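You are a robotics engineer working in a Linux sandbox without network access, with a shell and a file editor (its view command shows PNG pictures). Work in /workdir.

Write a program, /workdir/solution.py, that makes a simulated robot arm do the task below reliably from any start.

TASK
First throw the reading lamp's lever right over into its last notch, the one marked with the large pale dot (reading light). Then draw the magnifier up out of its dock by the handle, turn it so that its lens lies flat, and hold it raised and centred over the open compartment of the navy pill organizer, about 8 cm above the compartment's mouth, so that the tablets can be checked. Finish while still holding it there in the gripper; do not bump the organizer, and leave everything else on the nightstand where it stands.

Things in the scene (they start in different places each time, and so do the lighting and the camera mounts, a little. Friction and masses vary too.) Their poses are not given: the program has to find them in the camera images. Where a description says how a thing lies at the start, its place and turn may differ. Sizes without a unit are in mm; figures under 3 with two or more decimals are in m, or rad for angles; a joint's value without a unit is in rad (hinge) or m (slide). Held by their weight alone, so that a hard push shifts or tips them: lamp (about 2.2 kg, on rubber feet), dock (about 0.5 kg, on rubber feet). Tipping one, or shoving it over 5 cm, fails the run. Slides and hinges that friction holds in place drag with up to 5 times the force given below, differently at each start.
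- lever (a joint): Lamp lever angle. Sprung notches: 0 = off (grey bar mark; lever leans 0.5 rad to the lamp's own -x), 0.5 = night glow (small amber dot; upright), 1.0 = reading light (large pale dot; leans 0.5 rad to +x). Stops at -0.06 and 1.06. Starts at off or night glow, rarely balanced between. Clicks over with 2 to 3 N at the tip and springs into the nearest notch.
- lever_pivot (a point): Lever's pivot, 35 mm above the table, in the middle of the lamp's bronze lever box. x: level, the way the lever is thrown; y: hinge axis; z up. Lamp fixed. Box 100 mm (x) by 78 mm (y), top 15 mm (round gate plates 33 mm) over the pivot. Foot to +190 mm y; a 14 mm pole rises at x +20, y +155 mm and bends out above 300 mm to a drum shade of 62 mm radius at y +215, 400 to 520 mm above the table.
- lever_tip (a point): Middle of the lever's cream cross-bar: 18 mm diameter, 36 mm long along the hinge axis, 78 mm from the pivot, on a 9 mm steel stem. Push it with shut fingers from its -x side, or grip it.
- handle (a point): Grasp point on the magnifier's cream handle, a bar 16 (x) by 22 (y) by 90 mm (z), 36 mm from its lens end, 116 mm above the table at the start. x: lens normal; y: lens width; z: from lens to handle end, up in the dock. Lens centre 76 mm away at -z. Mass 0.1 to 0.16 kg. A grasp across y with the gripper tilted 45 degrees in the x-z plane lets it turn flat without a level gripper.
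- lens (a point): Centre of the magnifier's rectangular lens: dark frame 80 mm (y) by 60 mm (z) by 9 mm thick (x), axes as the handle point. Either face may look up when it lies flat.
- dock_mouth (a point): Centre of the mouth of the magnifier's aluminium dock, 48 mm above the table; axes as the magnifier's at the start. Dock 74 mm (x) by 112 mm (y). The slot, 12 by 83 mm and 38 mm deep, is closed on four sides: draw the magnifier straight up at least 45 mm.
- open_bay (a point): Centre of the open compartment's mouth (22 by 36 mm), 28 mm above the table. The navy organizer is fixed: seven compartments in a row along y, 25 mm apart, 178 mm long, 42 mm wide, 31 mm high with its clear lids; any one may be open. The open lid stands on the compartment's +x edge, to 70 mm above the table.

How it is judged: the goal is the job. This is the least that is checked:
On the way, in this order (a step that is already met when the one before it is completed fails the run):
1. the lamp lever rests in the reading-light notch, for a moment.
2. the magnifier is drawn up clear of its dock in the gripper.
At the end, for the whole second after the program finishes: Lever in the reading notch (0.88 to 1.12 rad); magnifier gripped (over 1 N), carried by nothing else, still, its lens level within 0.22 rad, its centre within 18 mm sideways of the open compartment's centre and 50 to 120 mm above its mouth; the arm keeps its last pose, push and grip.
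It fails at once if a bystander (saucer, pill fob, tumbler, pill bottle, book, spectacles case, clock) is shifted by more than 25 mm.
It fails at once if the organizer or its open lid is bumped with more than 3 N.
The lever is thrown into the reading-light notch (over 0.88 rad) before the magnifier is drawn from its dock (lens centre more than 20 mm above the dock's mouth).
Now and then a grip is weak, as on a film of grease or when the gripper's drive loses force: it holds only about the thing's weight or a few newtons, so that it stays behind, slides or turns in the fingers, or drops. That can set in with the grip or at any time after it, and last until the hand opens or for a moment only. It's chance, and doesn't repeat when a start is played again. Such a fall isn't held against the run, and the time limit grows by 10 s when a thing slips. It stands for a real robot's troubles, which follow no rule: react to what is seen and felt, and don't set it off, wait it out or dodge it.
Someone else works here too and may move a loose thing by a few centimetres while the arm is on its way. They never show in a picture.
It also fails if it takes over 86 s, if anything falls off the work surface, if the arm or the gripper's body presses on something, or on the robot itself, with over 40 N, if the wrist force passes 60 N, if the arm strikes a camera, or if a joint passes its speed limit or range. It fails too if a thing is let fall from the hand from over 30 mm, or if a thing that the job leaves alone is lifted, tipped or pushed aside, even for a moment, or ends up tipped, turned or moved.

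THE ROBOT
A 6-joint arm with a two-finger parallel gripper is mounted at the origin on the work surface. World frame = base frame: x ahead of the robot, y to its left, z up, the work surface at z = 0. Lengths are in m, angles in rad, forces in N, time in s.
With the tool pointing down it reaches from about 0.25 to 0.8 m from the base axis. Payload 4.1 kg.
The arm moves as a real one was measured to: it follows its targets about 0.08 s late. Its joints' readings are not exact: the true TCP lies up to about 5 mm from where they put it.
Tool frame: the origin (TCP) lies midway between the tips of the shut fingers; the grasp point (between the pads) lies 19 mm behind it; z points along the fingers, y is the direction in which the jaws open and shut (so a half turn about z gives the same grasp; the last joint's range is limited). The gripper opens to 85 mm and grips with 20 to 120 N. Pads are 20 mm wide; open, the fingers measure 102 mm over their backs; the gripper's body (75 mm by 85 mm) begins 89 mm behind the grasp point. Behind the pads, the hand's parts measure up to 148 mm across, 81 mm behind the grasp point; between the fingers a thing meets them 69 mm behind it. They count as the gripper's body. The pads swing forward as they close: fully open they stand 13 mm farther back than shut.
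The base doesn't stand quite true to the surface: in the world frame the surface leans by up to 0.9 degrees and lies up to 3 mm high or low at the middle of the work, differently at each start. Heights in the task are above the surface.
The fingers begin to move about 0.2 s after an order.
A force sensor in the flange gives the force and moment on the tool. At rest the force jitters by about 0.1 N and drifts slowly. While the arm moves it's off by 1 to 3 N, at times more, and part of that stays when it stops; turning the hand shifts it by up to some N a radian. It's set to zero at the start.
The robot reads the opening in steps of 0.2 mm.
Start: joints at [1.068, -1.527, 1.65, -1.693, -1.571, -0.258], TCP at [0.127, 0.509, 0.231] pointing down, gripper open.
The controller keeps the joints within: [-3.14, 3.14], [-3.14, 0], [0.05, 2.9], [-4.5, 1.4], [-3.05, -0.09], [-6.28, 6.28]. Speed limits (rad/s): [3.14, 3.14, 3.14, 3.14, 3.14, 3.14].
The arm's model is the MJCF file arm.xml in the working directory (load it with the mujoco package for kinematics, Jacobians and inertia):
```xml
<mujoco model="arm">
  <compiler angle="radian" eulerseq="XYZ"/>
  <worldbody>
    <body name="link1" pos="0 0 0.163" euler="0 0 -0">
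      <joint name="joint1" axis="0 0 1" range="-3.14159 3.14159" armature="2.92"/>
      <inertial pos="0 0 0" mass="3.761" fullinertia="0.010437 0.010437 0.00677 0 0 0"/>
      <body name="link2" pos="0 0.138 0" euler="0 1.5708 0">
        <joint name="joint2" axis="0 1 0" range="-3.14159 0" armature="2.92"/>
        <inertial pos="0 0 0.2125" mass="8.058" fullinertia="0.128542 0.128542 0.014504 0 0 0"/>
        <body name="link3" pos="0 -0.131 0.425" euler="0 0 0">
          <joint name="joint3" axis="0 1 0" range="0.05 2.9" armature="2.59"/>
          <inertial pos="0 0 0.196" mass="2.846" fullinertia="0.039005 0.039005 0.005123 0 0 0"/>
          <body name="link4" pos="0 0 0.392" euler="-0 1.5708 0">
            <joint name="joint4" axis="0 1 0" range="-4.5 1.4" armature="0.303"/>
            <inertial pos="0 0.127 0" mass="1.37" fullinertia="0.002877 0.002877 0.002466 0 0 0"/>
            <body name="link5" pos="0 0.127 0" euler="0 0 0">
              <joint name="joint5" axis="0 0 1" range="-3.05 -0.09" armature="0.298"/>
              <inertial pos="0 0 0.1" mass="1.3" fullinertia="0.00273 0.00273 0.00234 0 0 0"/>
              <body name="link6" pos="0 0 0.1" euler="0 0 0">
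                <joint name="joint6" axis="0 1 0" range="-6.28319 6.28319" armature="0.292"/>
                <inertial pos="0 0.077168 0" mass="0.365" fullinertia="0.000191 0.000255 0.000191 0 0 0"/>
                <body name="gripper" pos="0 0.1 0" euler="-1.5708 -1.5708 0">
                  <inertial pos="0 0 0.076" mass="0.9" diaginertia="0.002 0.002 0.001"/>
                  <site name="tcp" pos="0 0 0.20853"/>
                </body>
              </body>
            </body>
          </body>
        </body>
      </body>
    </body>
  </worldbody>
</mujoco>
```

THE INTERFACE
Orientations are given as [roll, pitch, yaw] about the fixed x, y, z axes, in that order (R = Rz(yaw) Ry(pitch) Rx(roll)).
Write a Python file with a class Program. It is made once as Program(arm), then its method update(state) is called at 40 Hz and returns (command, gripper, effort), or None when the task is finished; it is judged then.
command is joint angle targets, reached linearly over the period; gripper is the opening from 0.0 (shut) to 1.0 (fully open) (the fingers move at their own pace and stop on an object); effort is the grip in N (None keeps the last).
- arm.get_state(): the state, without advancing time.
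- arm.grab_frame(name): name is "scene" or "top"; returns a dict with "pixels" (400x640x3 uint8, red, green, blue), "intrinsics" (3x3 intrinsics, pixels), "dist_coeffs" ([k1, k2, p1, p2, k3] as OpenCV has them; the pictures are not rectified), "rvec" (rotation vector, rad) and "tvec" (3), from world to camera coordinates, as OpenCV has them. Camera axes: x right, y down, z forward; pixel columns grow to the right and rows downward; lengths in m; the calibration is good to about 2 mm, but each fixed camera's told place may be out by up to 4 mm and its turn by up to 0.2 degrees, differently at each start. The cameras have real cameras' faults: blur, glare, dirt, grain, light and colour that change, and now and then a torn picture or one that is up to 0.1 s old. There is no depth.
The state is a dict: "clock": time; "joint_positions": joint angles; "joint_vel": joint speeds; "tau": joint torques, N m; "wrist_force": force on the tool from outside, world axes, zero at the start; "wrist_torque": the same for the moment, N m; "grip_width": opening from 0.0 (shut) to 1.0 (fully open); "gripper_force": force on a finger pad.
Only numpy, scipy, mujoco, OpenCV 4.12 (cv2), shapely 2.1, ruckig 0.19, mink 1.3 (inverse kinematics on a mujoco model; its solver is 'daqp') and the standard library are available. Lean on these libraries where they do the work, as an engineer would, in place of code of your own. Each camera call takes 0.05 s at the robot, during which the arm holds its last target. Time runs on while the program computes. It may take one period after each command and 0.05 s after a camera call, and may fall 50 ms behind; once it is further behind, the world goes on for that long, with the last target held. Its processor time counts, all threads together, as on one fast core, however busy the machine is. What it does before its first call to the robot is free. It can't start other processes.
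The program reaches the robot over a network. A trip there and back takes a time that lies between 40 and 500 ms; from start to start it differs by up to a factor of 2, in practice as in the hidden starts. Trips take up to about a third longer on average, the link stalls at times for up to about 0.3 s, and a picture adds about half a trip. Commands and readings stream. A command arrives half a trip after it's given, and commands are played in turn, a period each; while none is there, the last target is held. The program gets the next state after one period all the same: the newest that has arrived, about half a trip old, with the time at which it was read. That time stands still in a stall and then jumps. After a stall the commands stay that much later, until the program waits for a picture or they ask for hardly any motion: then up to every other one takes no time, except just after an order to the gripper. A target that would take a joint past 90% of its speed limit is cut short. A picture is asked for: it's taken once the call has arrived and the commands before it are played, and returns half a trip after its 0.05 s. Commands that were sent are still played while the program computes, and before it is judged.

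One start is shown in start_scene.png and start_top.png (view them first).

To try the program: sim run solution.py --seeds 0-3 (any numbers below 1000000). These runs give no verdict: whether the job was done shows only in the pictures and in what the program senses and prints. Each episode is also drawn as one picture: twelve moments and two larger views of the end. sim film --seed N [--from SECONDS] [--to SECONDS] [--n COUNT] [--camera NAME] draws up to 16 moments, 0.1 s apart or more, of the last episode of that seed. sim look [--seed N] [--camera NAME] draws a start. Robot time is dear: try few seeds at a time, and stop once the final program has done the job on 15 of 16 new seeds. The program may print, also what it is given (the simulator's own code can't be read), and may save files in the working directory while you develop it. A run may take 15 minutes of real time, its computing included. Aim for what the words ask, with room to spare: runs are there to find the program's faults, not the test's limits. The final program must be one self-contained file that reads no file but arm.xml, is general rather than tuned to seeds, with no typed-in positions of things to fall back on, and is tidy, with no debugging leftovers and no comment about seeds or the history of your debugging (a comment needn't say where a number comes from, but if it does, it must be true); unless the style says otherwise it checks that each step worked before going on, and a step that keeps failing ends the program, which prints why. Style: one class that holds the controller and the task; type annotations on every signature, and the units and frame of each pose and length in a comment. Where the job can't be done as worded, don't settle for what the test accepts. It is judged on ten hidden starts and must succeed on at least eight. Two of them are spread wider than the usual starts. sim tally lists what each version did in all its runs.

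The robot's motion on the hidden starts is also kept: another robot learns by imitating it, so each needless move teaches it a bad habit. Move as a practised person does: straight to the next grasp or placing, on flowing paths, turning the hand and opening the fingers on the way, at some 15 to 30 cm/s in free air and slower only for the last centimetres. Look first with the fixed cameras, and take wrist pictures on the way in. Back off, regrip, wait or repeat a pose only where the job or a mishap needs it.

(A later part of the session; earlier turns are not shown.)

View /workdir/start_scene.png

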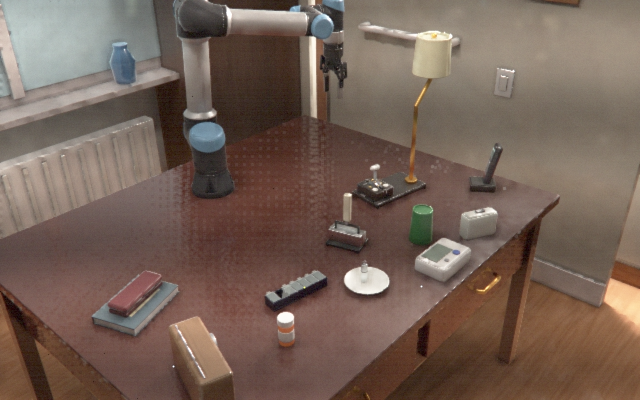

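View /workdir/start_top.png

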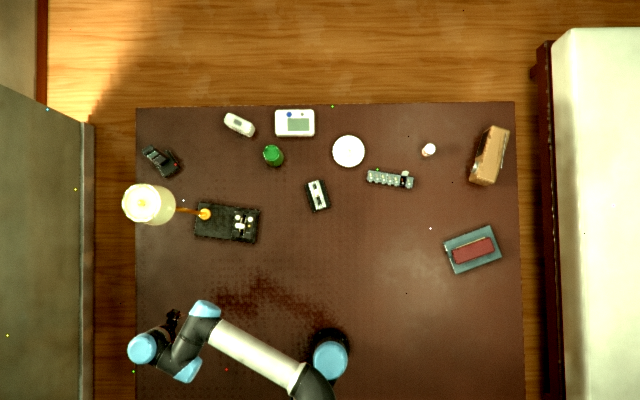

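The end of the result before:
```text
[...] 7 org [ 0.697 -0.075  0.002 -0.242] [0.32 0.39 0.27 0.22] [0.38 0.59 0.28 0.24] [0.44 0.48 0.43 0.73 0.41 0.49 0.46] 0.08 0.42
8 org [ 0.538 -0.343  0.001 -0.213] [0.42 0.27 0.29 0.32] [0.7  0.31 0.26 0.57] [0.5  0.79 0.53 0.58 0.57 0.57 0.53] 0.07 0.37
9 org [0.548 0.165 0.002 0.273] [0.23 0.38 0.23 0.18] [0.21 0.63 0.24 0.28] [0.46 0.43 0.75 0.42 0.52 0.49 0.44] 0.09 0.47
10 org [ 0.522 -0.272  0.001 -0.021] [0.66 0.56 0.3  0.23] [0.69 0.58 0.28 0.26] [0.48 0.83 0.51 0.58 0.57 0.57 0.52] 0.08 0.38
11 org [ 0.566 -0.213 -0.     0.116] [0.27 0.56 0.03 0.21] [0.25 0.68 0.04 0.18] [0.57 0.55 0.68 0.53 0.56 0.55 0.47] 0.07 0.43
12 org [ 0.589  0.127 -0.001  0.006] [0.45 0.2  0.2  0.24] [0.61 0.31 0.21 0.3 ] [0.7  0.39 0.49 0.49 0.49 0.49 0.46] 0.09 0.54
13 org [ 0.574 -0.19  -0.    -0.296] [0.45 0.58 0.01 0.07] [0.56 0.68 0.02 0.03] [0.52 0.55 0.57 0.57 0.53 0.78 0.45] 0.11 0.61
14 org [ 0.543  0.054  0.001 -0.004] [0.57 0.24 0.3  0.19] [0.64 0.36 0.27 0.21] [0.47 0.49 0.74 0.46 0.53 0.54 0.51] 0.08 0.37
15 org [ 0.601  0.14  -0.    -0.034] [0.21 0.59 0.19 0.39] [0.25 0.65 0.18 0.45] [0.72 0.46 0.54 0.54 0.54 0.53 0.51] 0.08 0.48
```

```bash
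cd /workdir; cat > dev/p_ctl.py <<'E'


# ---------------------------------------------------------------- controller and task

SEARCH_AREA = np.array([(0.15, -0.62), (0.88, 0.72)])  # m, least and greatest x, y (world frame)
PLACE_STEPS = (0.002, 0.002, 0.002, 0.03)  # difference steps for x, y, table height (m), yaw (rad)
PLACE_SPREAD = (0.05, 0.05, 0.003, 1.0)  # how far these may stray from a first guess
CAMERAS = ("top", "scene")


class Program:
    """Runs the task as a generator that yields one command per period."""

    def __init__(self, arm: Any) -> None:
        cv2.setNumThreads(1)
        self.arm = arm
        beside = os.path.join(os.path.dirname(os.path.abspath(globals().get("__file__", "."))), "arm.xml")
        model = mujoco.MjModel.from_xml_path("arm.xml" if os.path.exists("arm.xml") else beside)
        self.chain = mink.Configuration(model)
        self.reach_task = mink.FrameTask("tcp", "site", position_cost=1.0, orientation_cost=0.3)
        self.limits = [mink.ConfigurationLimit(model, min_distance_from_limits=0.04)]
        self.sphere_bodies = np.array([model.body(s[0]).id for s in ARM_SPHERES for _ in range(s[4])])
        self.sphere_centres = np.vstack([np.linspace(s[1], s[2], s[4]) for s in ARM_SPHERES])  # m, body frames
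        self.sphere_radii = np.array([s[3] for s in ARM_SPHERES for _ in range(s[4])])  # m

        self.state: dict[str, Any] = {}
        self.joints = np.zeros(6)  # rad, last commanded
        self.tcp = np.eye(4)  # last commanded TCP pose, world frame
        self.opening = 1.0  # last commanded, 0 to 1
        self.shifts = np.zeros((2, 2))  # pixels, each camera's calibration error
        # Places: x, y, table height (m), yaw (rad), all in the world frame.
        self.lamp = np.zeros(5)  # ... and the lever's angle (rad)
        self.dock = np.zeros(4)
        self.organizer = np.zeros(5)  # ... and the open compartment's y (m, organizer frame)
        self.tumbler = np.zeros(2)  # m, x and y only
        self.held: Array | None = None  # the magnifier's pose in the TCP frame
        self.steps = self.run()

    def update(self, state: dict[str, Any]) -> Command | None:
        """The next command, or None once the task is done or given up."""
        self.state = state
        try:
            return next(self.steps, None)
        except RuntimeError as reason:
            print(f"Giving up: {reason}")
            return None

    def note(self, text: str) -> None:
        """Print a line of progress."""
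        print(f"{self.state['clock']:5.1f} s  {text}")

    # ------------------------------------------------------------ kinematics

    def forward(self, joints: Array) -> Array:
        """TCP pose (world frame) at the joint angles (rad)."""
        self.chain.update(np.asarray(joints, float))
        return self.chain.get_transform_frame_to_world("tcp", "site").as_matrix()

    def inverse(self, tcp: Array, near: Array) -> Array | None:
        """Joint angles (rad) close to `near` for a TCP pose (world frame), or None if out of reach."""
        self.chain.update(near)
        self.reach_task.set_target(mink.SE3.from_matrix(tcp))
        for _ in range(8):
            change = mink.solve_ik(self.chain, [self.reach_task], 1.0, "daqp", damping=1e-6, limits=self.limits)
            self.chain.integrate_inplace(change, 1.0)
            if np.abs(change).max() < 0.01:
                reached = np.abs(self.reach_task.compute_error(self.chain)).max() < 1e-3
                return self.chain.q.copy() if reached else None
        return None

    def spheres(self, joints: Array) -> Array:
        """Centres (m, world frame) of the arm's spheres at the joint angles (rad)."""
        self.chain.update(np.asarray(joints, float))
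        turns = self.chain.data.xmat[self.sphere_bodies].reshape(-1, 3, 3)
        return self.chain.data.xpos[self.sphere_bodies] + np.einsum("nij,nj->ni", turns, self.sphere_centres)

    # ------------------------------------------------------------ planning

    def obstacles(self, without: str) -> Array:
        """Upright cylinders round the things: x, y, radius, bottom, top (m, world frame)."""
        things = {
            "lamp": (self.lamp, [(0.02, 0.215, 0.065, 0.39, 0.53), (0.02, 0.155, 0.012, 0, 0.34),
                                 (0.02, 0.185, 0.035, 0.3, 0.4), (0, 0, 0.065, 0, 0.055), (0, 0.12, 0.09, 0, 0.03)]),
            "lever": (self.lamp, [(LEVER_LENGTH * np.sin(self.lamp[4] - 0.5), 0, 0.022, 0, 0.122)]),
            "dock": (self.dock, [(0, y, 0.037, 0, 0.048) for y in (-0.03, 0, 0.03)]),
            "handle": (self.dock, [(0, 0, 0.014, 0, 0.17), (0, 0, 0.04, 0, 0.07)]),
            "organizer": (self.organizer, [(0, y, 0.026, 0, 0.031) for y in np.linspace(-0.07, 0.07, 5)]
                          + [(0.022, self.organizer[4], 0.013, 0, 0.07)]),
            "tumbler": (np.r_[self.tumbler, 0, 0], [(0, 0, 0.036, 0, 0.11)]),
        }
        return np.array([(*(standing(place) @ (x, y, 0, 1))[:2], *size)
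                         for name, (place, parts) in things.items() if name not in without.split()
                         for x, y, *size in parts])

    def route_cost(self, poses: list[Array], cylinders: Array) -> float:
        """Joint travel (rad) along TCP poses (world frame), plus a penalty for passing close to things."""
        joints, previous, cost, tightest = self.joints, self.tcp, 0.0, np.inf
        for goal in poses:
            turn, shift = turn_between(previous, goal), goal[:3, 3] - previous[:3, 3]
            count = int(max(np.linalg.norm(shift) / 0.07, np.linalg.norm(turn) / 0.35)) + 1
            for share in np.arange(1, count + 1) / count:
                tcp = pose(previous[:3, 3] + share * shift, share * turn)
                tcp[:3, :3] = tcp[:3, :3] @ previous[:3, :3]
                following = self.inverse(tcp, joints)
                if following is None:
                    return np.inf
                cost += np.linalg.norm((following - joints) * (1.5, 1.5, 1.2, 0.8, 0.8, 0.5))
                cost += 2 * max(0.0, 0.45 - abs(np.sin(following[4]))) + 2 * max(0.0, 0.45 - following[2])
                joints = following
                centres, radii = self.spheres(joints), self.sphere_radii
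                if self.held is not None:
                    rim = np.array([(0, y, z, 1) for y in (-0.036, 0, 0.036) for z in (-0.102, -0.076, -0.05)])
                    centres = np.vstack([centres, (rim @ (tcp @ self.held).T)[:, :3]])
                    radii = np.r_[radii, np.full(len(rim), 0.005)]
                aside = np.linalg.norm(centres[:, None, :2] - cylinders[:, :2], axis=2) - cylinders[:, 2]
                above = np.maximum(centres[:, 2:] - cylinders[:, 4], cylinders[:, 3] - centres[:, 2:])
                gaps = np.hypot(np.maximum(aside, 0), np.maximum(above, 0)) - radii[:, None]
                tightest = min(tightest, gaps.min())
                cost += 10 * max(0.0, 0.025 - gaps.min())
            previous = goal
        return cost + 60 * max(0.0, 0.025 - tightest) + (20 if tightest < 0 else 0)

    def best_route(self, routes: list[list[Array]], without: str) -> list[Array]:
        """The cheapest of several lists of TCP poses (world frame), ignoring the things named."""
        cylinders = self.obstacles(without)
        costs = [self.route_cost(route, cylinders) for route in routes]
        if not np.isfinite(min(costs)):
            raise RuntimeError("the goal is out of the arm's reach")
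        self.note(f"costs {np.round(costs, 1)}")
        return routes[int(np.argmin(costs))]

    def detours(self, start: Array, goal: Array, offsets: Sequence[tuple[float, float]]) -> list[list[Array]]:
        """Ways between TCP poses (world frame), bent at half way by (towards the base, up) in m."""
        middle = (start[:3, 3] + goal[:3, 3]) / 2
        inward = -np.r_[middle[:2], 0] / np.linalg.norm(middle[:2])
        ways = [[goal]]
        for across, up in offsets:
            via = pose(middle + across * inward + up * UP, turn_between(start, goal) / 2)
            via[:3, :3] = via[:3, :3] @ start[:3, :3]
            ways.append([via, goal])
        return ways

    # ------------------------------------------------------------ motion

    def command(self) -> Command:
        """The command that holds the last targets."""
        return self.joints.copy(), self.opening, GRIP

    def force(self) -> Array:
        """Wrist force (N, world frame)."""
        return np.array(self.state["wrist_force"], float)

    def width(self) -> float:
        """Opening of the fingers (m)."""
        return float(self.state["grip_width"]) * MAX_OPENING

    def glide(self, legs: list[Leg], stop: Callable[[], bool] | None = None) -> Steps:
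        """Move along straight legs with blended corners; return False if `stop` ended it early."""
        plan, previous, begin, end, braking = [], self.tcp, 0.0, 0.0, 0.0
        for goal, speed in legs:
            turn, shift = turn_between(previous, goal), goal[:3, 3] - previous[:3, 3]
            length = max(np.linalg.norm(shift), TURN_RADIUS * np.linalg.norm(turn), 1e-5)
            request, profile = ruckig.InputParameter(1), ruckig.Trajectory(1)
            request.target_position, request.max_velocity = [length], [speed]
            request.max_acceleration, request.max_jerk = [0.8], [5.0]
            ruckig.Ruckig(1).calculate(request, profile)
            ramp = sum(profile.profiles[0][0].t[:3])
            begin = end - min(ramp, braking)
            plan.append((begin, profile, shift / length, turn / length))
            previous, end, braking = goal, begin + profile.duration, ramp

        start, clock, rate, stopping = self.tcp, 0.0, 1.0, False
        while clock < end and rate > 0:
            stopping = stopping or (stop is not None and stop())
            rate -= 0.25 * stopping
            clock += PERIOD * rate
            tcp = start.copy()
            for begin, profile, shift, turn in plan:
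                travelled = profile.at_time(min(max(clock - begin, 0.0), profile.duration))[0][0]
                tcp[:3, :3] = pose(rotvec=travelled * turn)[:3, :3] @ tcp[:3, :3]
                tcp[:3, 3] += travelled * shift
            joints = self.inverse(tcp, self.joints)
            if joints is None:
                raise RuntimeError("the path leaves the arm's reach")
            self.joints, self.tcp = joints, tcp
            yield self.command()
        return not stopping

    def wait_for(self, done: Callable[[], bool], timeout: float) -> Steps:
        """Hold still until `done` or for `timeout` s."""
        for _ in range(round(timeout / PERIOD)):
            if done():
                return
            yield self.command()

    def arrived(self) -> bool:
        """Whether the readings show the arm at its last target."""
        return np.abs(self.state["joint_positions"] - self.joints).max() < 0.003

    def bump_guard(self, limit: float = BUMP) -> Callable[[], bool]:
        """A test for the wrist force having changed by over `limit` N from what it is now."""
        before = self.force()
        return lambda: np.linalg.norm(self.force() - before) > limit

    def moved(self, offset: Vector) -> Array:
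        """The commanded TCP pose shifted by `offset` (m, world frame)."""
        return pose(offset) @ self.tcp

    # ------------------------------------------------------------ looking

    def look(self, frames: int = 1) -> list[View]:
        """Views from both cameras, with the pixels that the arm hides masked."""
        views = [make_view([self.arm.grab_frame(name) for _ in range(frames)]) for name in CAMERAS]
        self.state = self.arm.get_state()
        centres = self.spheres(self.state["joint_positions"])
        for view in views:
            radii = self.sphere_radii * view["intrinsics"][0, 0] / np.linalg.norm(centres - view["eye"], axis=1)
            for pixel, radius in zip(project(view, centres), radii):
                cv2.circle(view["clear"], pixel.round().astype(int), int(radius + 1.5), 0, -1)
        return views

    def locate(self, views: list[View], patches: list[Patch], height: float, symmetric: bool, sure: float,
               area: Array = SEARCH_AREA) -> tuple[float, Array, Array]:
        """Search for a thing whose top is at `height` (m): its likeness, its place and the pixel shifts."""
        def shape(place: Array) -> list[Patch]:
            return placed(patches, standing(place))

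        yaws = np.radians(np.arange(-90, 90, 10) if symmetric else np.arange(-180, 180, 10))
        guesses = search(views[0], patches, height, area, yaws, 5)
        results = []
        for guess in sorted(guesses, key=lambda place: -likeness(views, shape(place), self.shifts)):
            place, shifts = fit(views, shape, guess, PLACE_STEPS, PLACE_SPREAD, self.shifts, 1.2, 5)
            results.append((likeness(views, shape(place), shifts), place, shifts))
            if results[-1][0] > sure:
                break
        return max(results, key=lambda result: result[0])

    def read_lever(self, views: list[View], place: Array) -> tuple[float, float]:
        """The lever's likeliest angle (rad) on a lamp at `place`, and its likeness there."""
        angles = np.linspace(0, 1, 9)
        scores = [likeness(views, placed(LEVER, standing(place) @ pose(PIVOT_HEIGHT * UP, (0, angle - 0.5, 0))),
                           self.shifts) for angle in angles]
        self.note(f"lever {np.round(scores, 2)}")
        return float(angles[np.argmax(scores)]), max(scores)

    def survey(self) -> None:
        """Find the lamp, the dock, the open compartment and the tumbler."""
        for attempt in range(TRIES):
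            views = self.look(1 + attempt)
            dock_score, self.dock, self.shifts = self.locate(views, FULL_DOCK, 0.05, True, 0.5)
            lamp_score, lamp, _ = self.locate(views, LAMP, 0.035, False, 0.38)
            organizer_score, organizer, shifts = self.locate(views, ORGANIZER, 0.03, True, 0.6)
            bays = [np.r_[organizer, number * BAY_PITCH] for number in range(-3, 4)]
            scores = [likeness(views, organizer_shape(bay), shifts) for bay in bays]
            self.organizer = bays[int(np.argmax(scores))]
            self.note(f"{dock_score:.2f} {lamp_score:.2f} {organizer_score:.2f} {np.round(scores, 2)}")
            if dock_score > 0.42 and lamp_score > 0.28 and max(scores) > max(0.5, sorted(scores)[-2] + 0.04):
                break
        else:
            raise RuntimeError("the lamp, the dock and the open compartment cannot all be made out")
        self.lamp, _ = fit(views, lamp_shape, np.r_[lamp, self.read_lever(views, lamp)[0]],
                           (*PLACE_STEPS, 0.04), (*PLACE_SPREAD, 0.1), self.shifts, 0.7, 3)
        red, green, blue = cv2.split(cv2.GaussianBlur(table_map(views[0], 0.07, SEARCH_AREA), (0, 0), 3))
        self.tumbler = SEARCH_AREA[0] + CELL * np.array(cv2.minMaxLoc(green - np.maximum(red, blue))[3])
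        self.note(f"lamp {self.lamp.round(4)}, dock {self.dock.round(4)}, organizer {self.organizer.round(3)} {self.tumbler}")

    # ------------------------------------------------------------ the task

    def pushing(self, x: float, height: float = PUSH_HEIGHT) -> Array:
        """TCP pose (world frame) pointing down at `x`, `height` (m, lamp frame), jaws along the throw."""
        options = [standing(self.lamp) @ pose((x, 0, height), np.pi * np.array([1, side, 0]) / np.sqrt(2))
                   for side in (1, -1)]
        return min(options, key=lambda option: np.linalg.norm(turn_between(self.tcp, option)))

    def throw_lever(self) -> Steps:
        behind = LEVER_LENGTH * np.sin(self.lamp[4] - 0.5) - LEVER_GAP - 0.022
        self.opening = 0.0
        above = self.pushing(behind - 0.015, PUSH_HEIGHT + 0.06)
        route = self.best_route(self.detours(self.tcp, above, [(0.06, 0), (0.12, 0)]), "")
        yield from self.glide([(each, FAST) for each in route] + [(self.pushing(behind), 0.2)], self.bump_guard())
        views = self.look()
        self.note(f"lamp again {fit(views, lamp_shape, self.lamp, (*PLACE_STEPS, 0.04), (*PLACE_SPREAD, 0.1), self.shifts, 0.7, 3)[0].round(4)}")
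        yield from self.glide([(self.pushing(LEVER_LENGTH * np.sin(0.45) - LEVER_GAP), 0.08)], self.bump_guard())

    def grasps(self) -> list[Array]:
        handle = standing(self.dock) @ pose(HANDLE_HEIGHT * UP)
        result = []
        for lean in (-1, 1):
            options = [handle @ pose(rotvec=(0, np.pi + lean * np.pi / 4, 0)) @ pose(PAD_SETBACK * UP, flip * UP) for flip in (0, np.pi)]
            result.append(min(options, key=lambda option: np.linalg.norm(turn_between(self.tcp, option))))
        return result

    def run(self) -> Steps:
        self.joints = np.array(self.state["joint_positions"], float)
        self.tcp = self.forward(self.joints)
        self.survey()
        yield from self.throw_lever()
        clear = self.moved(0.06 * UP - 0.008 * standing(self.lamp)[:3, 0])
        routes = [[clear] + way + [grasp] for grasp in self.grasps() for way in self.detours(clear, grasp @ pose(-0.07 * UP), [(0, 0.06), (0.06, 0.1)])]
        cylinders = self.obstacles("lever")
        costs = [self.route_cost(route[:-1], cylinders) for route in routes]
        self.note(f"{np.round(costs, 1)}")
        route = routes[int(np.argmin(costs))]
        def opener() -> bool:
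            if self.tcp[2, 3] > 0.14: self.opening = 0.9
            return False
        yield from self.glide([(each, FAST) for each in route[:-1]], opener)
        views = self.look()
        self.read_lever(views, self.lamp)
        score, self.dock, _ = self.locate(views, FULL_DOCK, 0.05, True, 0.5, self.dock[:2] + [[-0.14], [0.14]])
        self.note(f"dock {score:.2f} {self.dock.round(4)}")
        grasp = min(self.grasps(), key=lambda option: np.linalg.norm(turn_between(self.tcp, option)))
        yield from self.glide([(grasp, NEAR)], self.bump_guard())
        self.opening = 0.0
        yield from self.wait_for(lambda: False, 1.5)
        self.held = np.linalg.inv(self.tcp) @ standing(self.dock) @ pose(HANDLE_HEIGHT * UP)
        yield from self.glide([(self.moved(DRAW * UP), NEAR)])
        self.look()
        bay = standing(self.organizer) @ (0, self.organizer[4], BAY_HEIGHT + HOLD_HEIGHT, 1)
        routes = []
        for heading in np.radians(np.arange(-180, 180, 20)):
            options = [pose(bay[:3], heading * UP) @ pose(rotvec=(0, side * np.pi / 2, 0)) @ pose(-LENS[:3]) @ np.linalg.inv(self.held) for side in (-1, 1)]
            goal = min(options, key=lambda option: option[2, 2])
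            if np.linalg.norm(turn_between(self.tcp, goal)) < 2.5:
                routes.append([pose(0.06 * UP) @ goal, goal])
        route = self.best_route(routes, "handle")
        yield from self.glide([(route[0], FAST), (route[1], NEAR)])
        self.look()
E
cat > dev/p_log.py <<'E'

import pickle
_P = Program
class Program(_P):
    def __init__(self, arm):
        super().__init__(arm); self.log=[]; self.shots=[]; self.notes=[]
    def note(self, t):
        super().note(t); self.notes.append((self.state['clock'],t))
    def look(self, *a, **k):
        v=super().look(*a, **k)
        self.shots.append(dict(views=[dict(x) for x in v],state=self.state,tcp=self.tcp,held=self.held,shifts=self.shifts.copy(),lamp=self.lamp,dock=self.dock,org=self.organizer)); return v
    def update(self, state):
        c=super().update(state)
        self.log.append(dict(state,tcp=self.tcp,cmd=self.joints,opening=self.opening))
        if c is None or len(self.log)%4000==0:
            name='/workdir/data/run_%d.pkl'%int(abs(self.shots[0]['views'][0]['camera'][0,3])*1e7); print(name)
            pickle.dump(dict(log=self.log,shots=self.shots,notes=self.notes),open(name,'wb'))
        return c
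E
cat > dev/go.sh <<'E'
# go.sh seeds [fault file]
cd /workdir; cat dev/p_head.py dev/p_ctl.py > solution.py; cat solution.py dev/p_log.py $2 > dev/logged.py
sim run dev/logged.py --seeds $1 | tee dev/last.txt | grep -v 'data/run_'
awk '/^seed/{s=$2; sub(":","",s)} /data\/run_/{print "mv "$1" /workdir/data/r"s".pkl"}' dev/last.txt | sh
E
time sh dev/go.sh 0-3; ls pics
```

```text
seed 0: ran (17.06 s, 0.77 s of it while the program computed)
  peaks (forces smoothed over 0.04 s; joint_speed as a share of its limit): {'wrist_N': 5.09, 'joint_speed': 0.45}
  printed:
      0.5 s  0.60 0.44 0.64 [0.47 0.52 0.43 0.76 0.43 0.5  0.46]
      0.5 s  lever [ 0.15  0.09  0.21  0.48  0.23 -0.15 -0.08 -0.1  -0.11]
      0.5 s  lamp [ 0.6285  0.2373  0.0092 -0.3232  0.4143], dock [ 0.6626  0.0433  0.0028 -1.538 ], organizer [ 0.479 -0.126  0.002  0.241  0.   ] [0.76  0.175]
      0.5 s  costs [1.6 1.9 2.3]
      4.5 s  lamp again [ 0.6275  0.2365  0.0117 -0.3248  0.3621]
      5.6 s  [ 1.3  1.5  1.5 24.2  2.6  2.7]
      7.8 s  lever [ 0.03  0.02  0.   -0.03 -0.15 -0.16  0.22  0.4   0.12]
      7.8 s  dock 0.69 [ 0.6602  0.0427  0.0043 -1.5372]
     12.2 s  costs [3.9 3.6 3.3 2.9 2.7 2.6 2.5 2.4 2.4 2.2 1.9 3.7]
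seed 1: ran (18.07 s, 0.79 s of it while the program computed)
  peaks (forces smoothed over 0.04 s; joint_speed as a share of its limit): {'wrist_N': 15.24, 'joint_speed': 0.33}
  printed:
      0.6 s  0.70 0.59 0.54 [0.37 0.68 0.37 0.44 0.45 0.43 0.41]
      0.6 s  lever [ 0.71  0.5  -0.01 -0.16 -0.16 -0.03  0.05 -0.04  0.03]
      0.6 s  lamp [ 0.561   0.3957  0.0006 -0.0076  0.0409], dock [ 0.5805 -0.2453 -0.0015  1.4081], organizer [ 0.458 -0.056  0.001  0.214 -0.05 ] [0.725 0.165]
      0.6 s  costs [1.1 1.4 1.8]
      4.0 s  lamp again [ 5.611e-01  3.961e-01  4.000e-04 -8.100e-03  4.840e-02]
      4.9 s  [25.7 25.3 25.9  1.9  2.   2.3]
      8.6 s  lever [-0.12 -0.19 -0.03  0.47  0.54  0.09 -0.17 -0.16  0.01]
      8.6 s  dock 0.68 [ 0.5798 -0.2444  0.      1.415 ]
     13.0 s  costs [2.  1.8 2.7 inf 3.2 2.9 2.5 2.1 1.9 1.9 1.9 2.  2.1]
seed 2: ran (18.16 s, 0.84 s of it while the program computed)
  peaks (forces smoothed over 0.04 s; joint_speed as a share of its limit): {'wrist_N': 14.06, 'joint_speed': 0.4}; upsets: ['lamp was moved 19 mm at 3.1 s']
  printed:
      0.7 s  0.79 0.46 0.69 [0.51 0.46 0.8  0.47 0.54 0.53 0.49]
      0.7 s  lever [ 0.31  0.02 -0.18  0.01  0.05  0.07  0.1   0.05 -0.06]
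      0.7 s  lamp [ 0.5631  0.4521  0.0048  0.1906 -0.0016], dock [ 0.4594 -0.1986  0.0017  1.3544], organizer [ 0.598  0.028  0.002  0.211 -0.025] [0.75 0.13]
      0.7 s  costs [1.1 1.4 1.8]
      4.3 s  lamp again [ 0.5676  0.4493  0.0051  0.1954 -0.0301]
      5.3 s  [25.7  5.1  5.4  2.2  2.3  2.5]
      9.1 s  lever [-0.02  0.05 -0.   -0.12  0.12  0.47  0.05 -0.15  0.09]
      9.1 s  dock 0.78 [ 4.5780e-01 -1.9860e-01  2.0000e-04  1.3519e+00]
     13.7 s  costs [inf inf 2.1 2.2 2.2 2.1 1.9 1.7 1.8 2.  2.5 3.4 inf]
seed 3: ran (16.15 s, 0.78 s of it while the program computed)
  peaks (forces smoothed over 0.04 s; joint_speed as a share of its limit): {'wrist_N': 3.76, 'joint_speed': 0.52}; upsets: ['lamp was moved 25 mm at 1.8 s']
  printed:
      0.4 s  0.78 0.48 0.68 [0.47 0.79 0.5  0.56 0.55 0.55 0.49]
      0.4 s  lever [ 0.55  0.1  -0.26 -0.06  0.01  0.04  0.18  0.05 -0.  ]
      0.4 s  lamp [4.490e-01 3.220e-01 1.000e-04 2.106e-01 4.700e-03], dock [ 0.626   0.1586  0.0029 -1.3518], organizer [ 0.405 -0.212  0.001 -0.038 -0.05 ] [0.75  0.165]
      0.4 s  costs [1.2 1.4 1.8]
      3.5 s  lamp again [4.503e-01 3.222e-01 3.000e-04 2.293e-01 3.790e-02]
      5.0 s  [ 1.6  1.6  1.8 23.8 23.6  2.7]
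      7.1 s  lever [-0.04 -0.14 -0.03 -0.01 -0.1  -0.27 -0.11  0.25  0.1 ]
      7.1 s  dock 0.77 [ 0.6257  0.16    0.0044 -1.3495]
     11.3 s  costs [4.5 4.2 4.  3.8 3.6 3.5 3.4 3.3 3.  2.7 2.3 2.2 4.7]
seed 0 drawn, picture: /workdir/pics/film_20_0.png
seed 1 drawn, picture: /workdir/pics/film_20_1.png
seed 2 drawn, picture: /workdir/pics/film_20_2.png
seed 3 drawn, picture: /workdir/pics/film_20_3.png
4 run
f0.png
f1.png
film_20_0.png
film_20_1.png
film_20_2.png
film_20_3.png
look_1.png
look_2.png
m_scene0.png
m_scene1.png
m_top0.png
m_top1.png
z.png

real	0m40.558s
user	0m0.069s
sys	0m0.055s
```

View /workdir/pics/film_20_0.png

```bash
cd /workdir/dev; cat > plot.py <<'E'
from common import *
import sys
def plot(s):
    d=pickle.load(open(f'/workdir/data/r{s}.pkl','rb')); L=d['log']; t=np.array([l['clock'] for l in L])
    W=1700; out=[]
    for name,Y,lo,hi in (('F',[l['wrist_force'] for l in L],-8,8),('M',[l['wrist_torque'] for l in L],-.8,.8),('w mm,gf,z',[(l['grip_width']*85,l['gripper_force'],l['tcp'][2,3]*300) for l in L],0,100)):
        im=np.full((140,W,3),255,np.uint8); Y=np.array(Y); cv2.line(im,(0,70),(W,70),(200,200,200))
        for k in range(int(t[-1])+1): x=int(k/t[-1]*W); cv2.line(im,(x,0),(x,140),(225,225,225)); cv2.putText(im,str(k),(x,135),0,.35,(0,0,0))
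        for k,c in enumerate(((255,0,0),(0,160,0),(0,0,255))):
            cv2.polylines(im,[np.c_[t/t[-1]*W,140-(Y[:,k]-lo)/(hi-lo)*140].astype(np.int32)],False,c)
        cv2.putText(im,f'{s} {name} {lo}..{hi}',(3,12),0,.45,(0,0,0)); im[-1]=0; out.append(im)
    return np.vstack(out)
save('plot',np.vstack([plot(s) for s in sys.argv[1:]]))
E
python plot.py 0 1 2 3
cat > shots.py <<'E'
from common import *
from p_head import *
import sys
rows=[]
for s in sys.argv[1:]:
    d=pickle.load(open(f'/workdir/data/r{s}.pkl','rb')); row=[]
    for sh in d['shots'][-4:]:
        col=[]
        for v in sh['views']:
            c=project(v,sh['tcp'][None,:3,3])[0]; im=v['image'].copy()
            e=cv2.Canny(v['clear']*255,50,100)>0; im[e]=im[e]*.6+(0,100,0)
            col.append(cv2.resize(cv2.getRectSubPix(im,(110,80),tuple(c)) if 0 else cv2.warpAffine(im,np.array([[1,0,55-int(c[0])],[0,1,40-int(c[1])]],float),(110,80)),None,fx=4,fy=4,interpolation=cv2.INTER_CUBIC))
        row.append(np.vstack(col))
    rows.append(np.hstack(row))
save('shots',np.vstack(rows))
E
python shots.py 0 1 3
```

View /workdir/pics/plot.png

View /workdir/pics/shots.png

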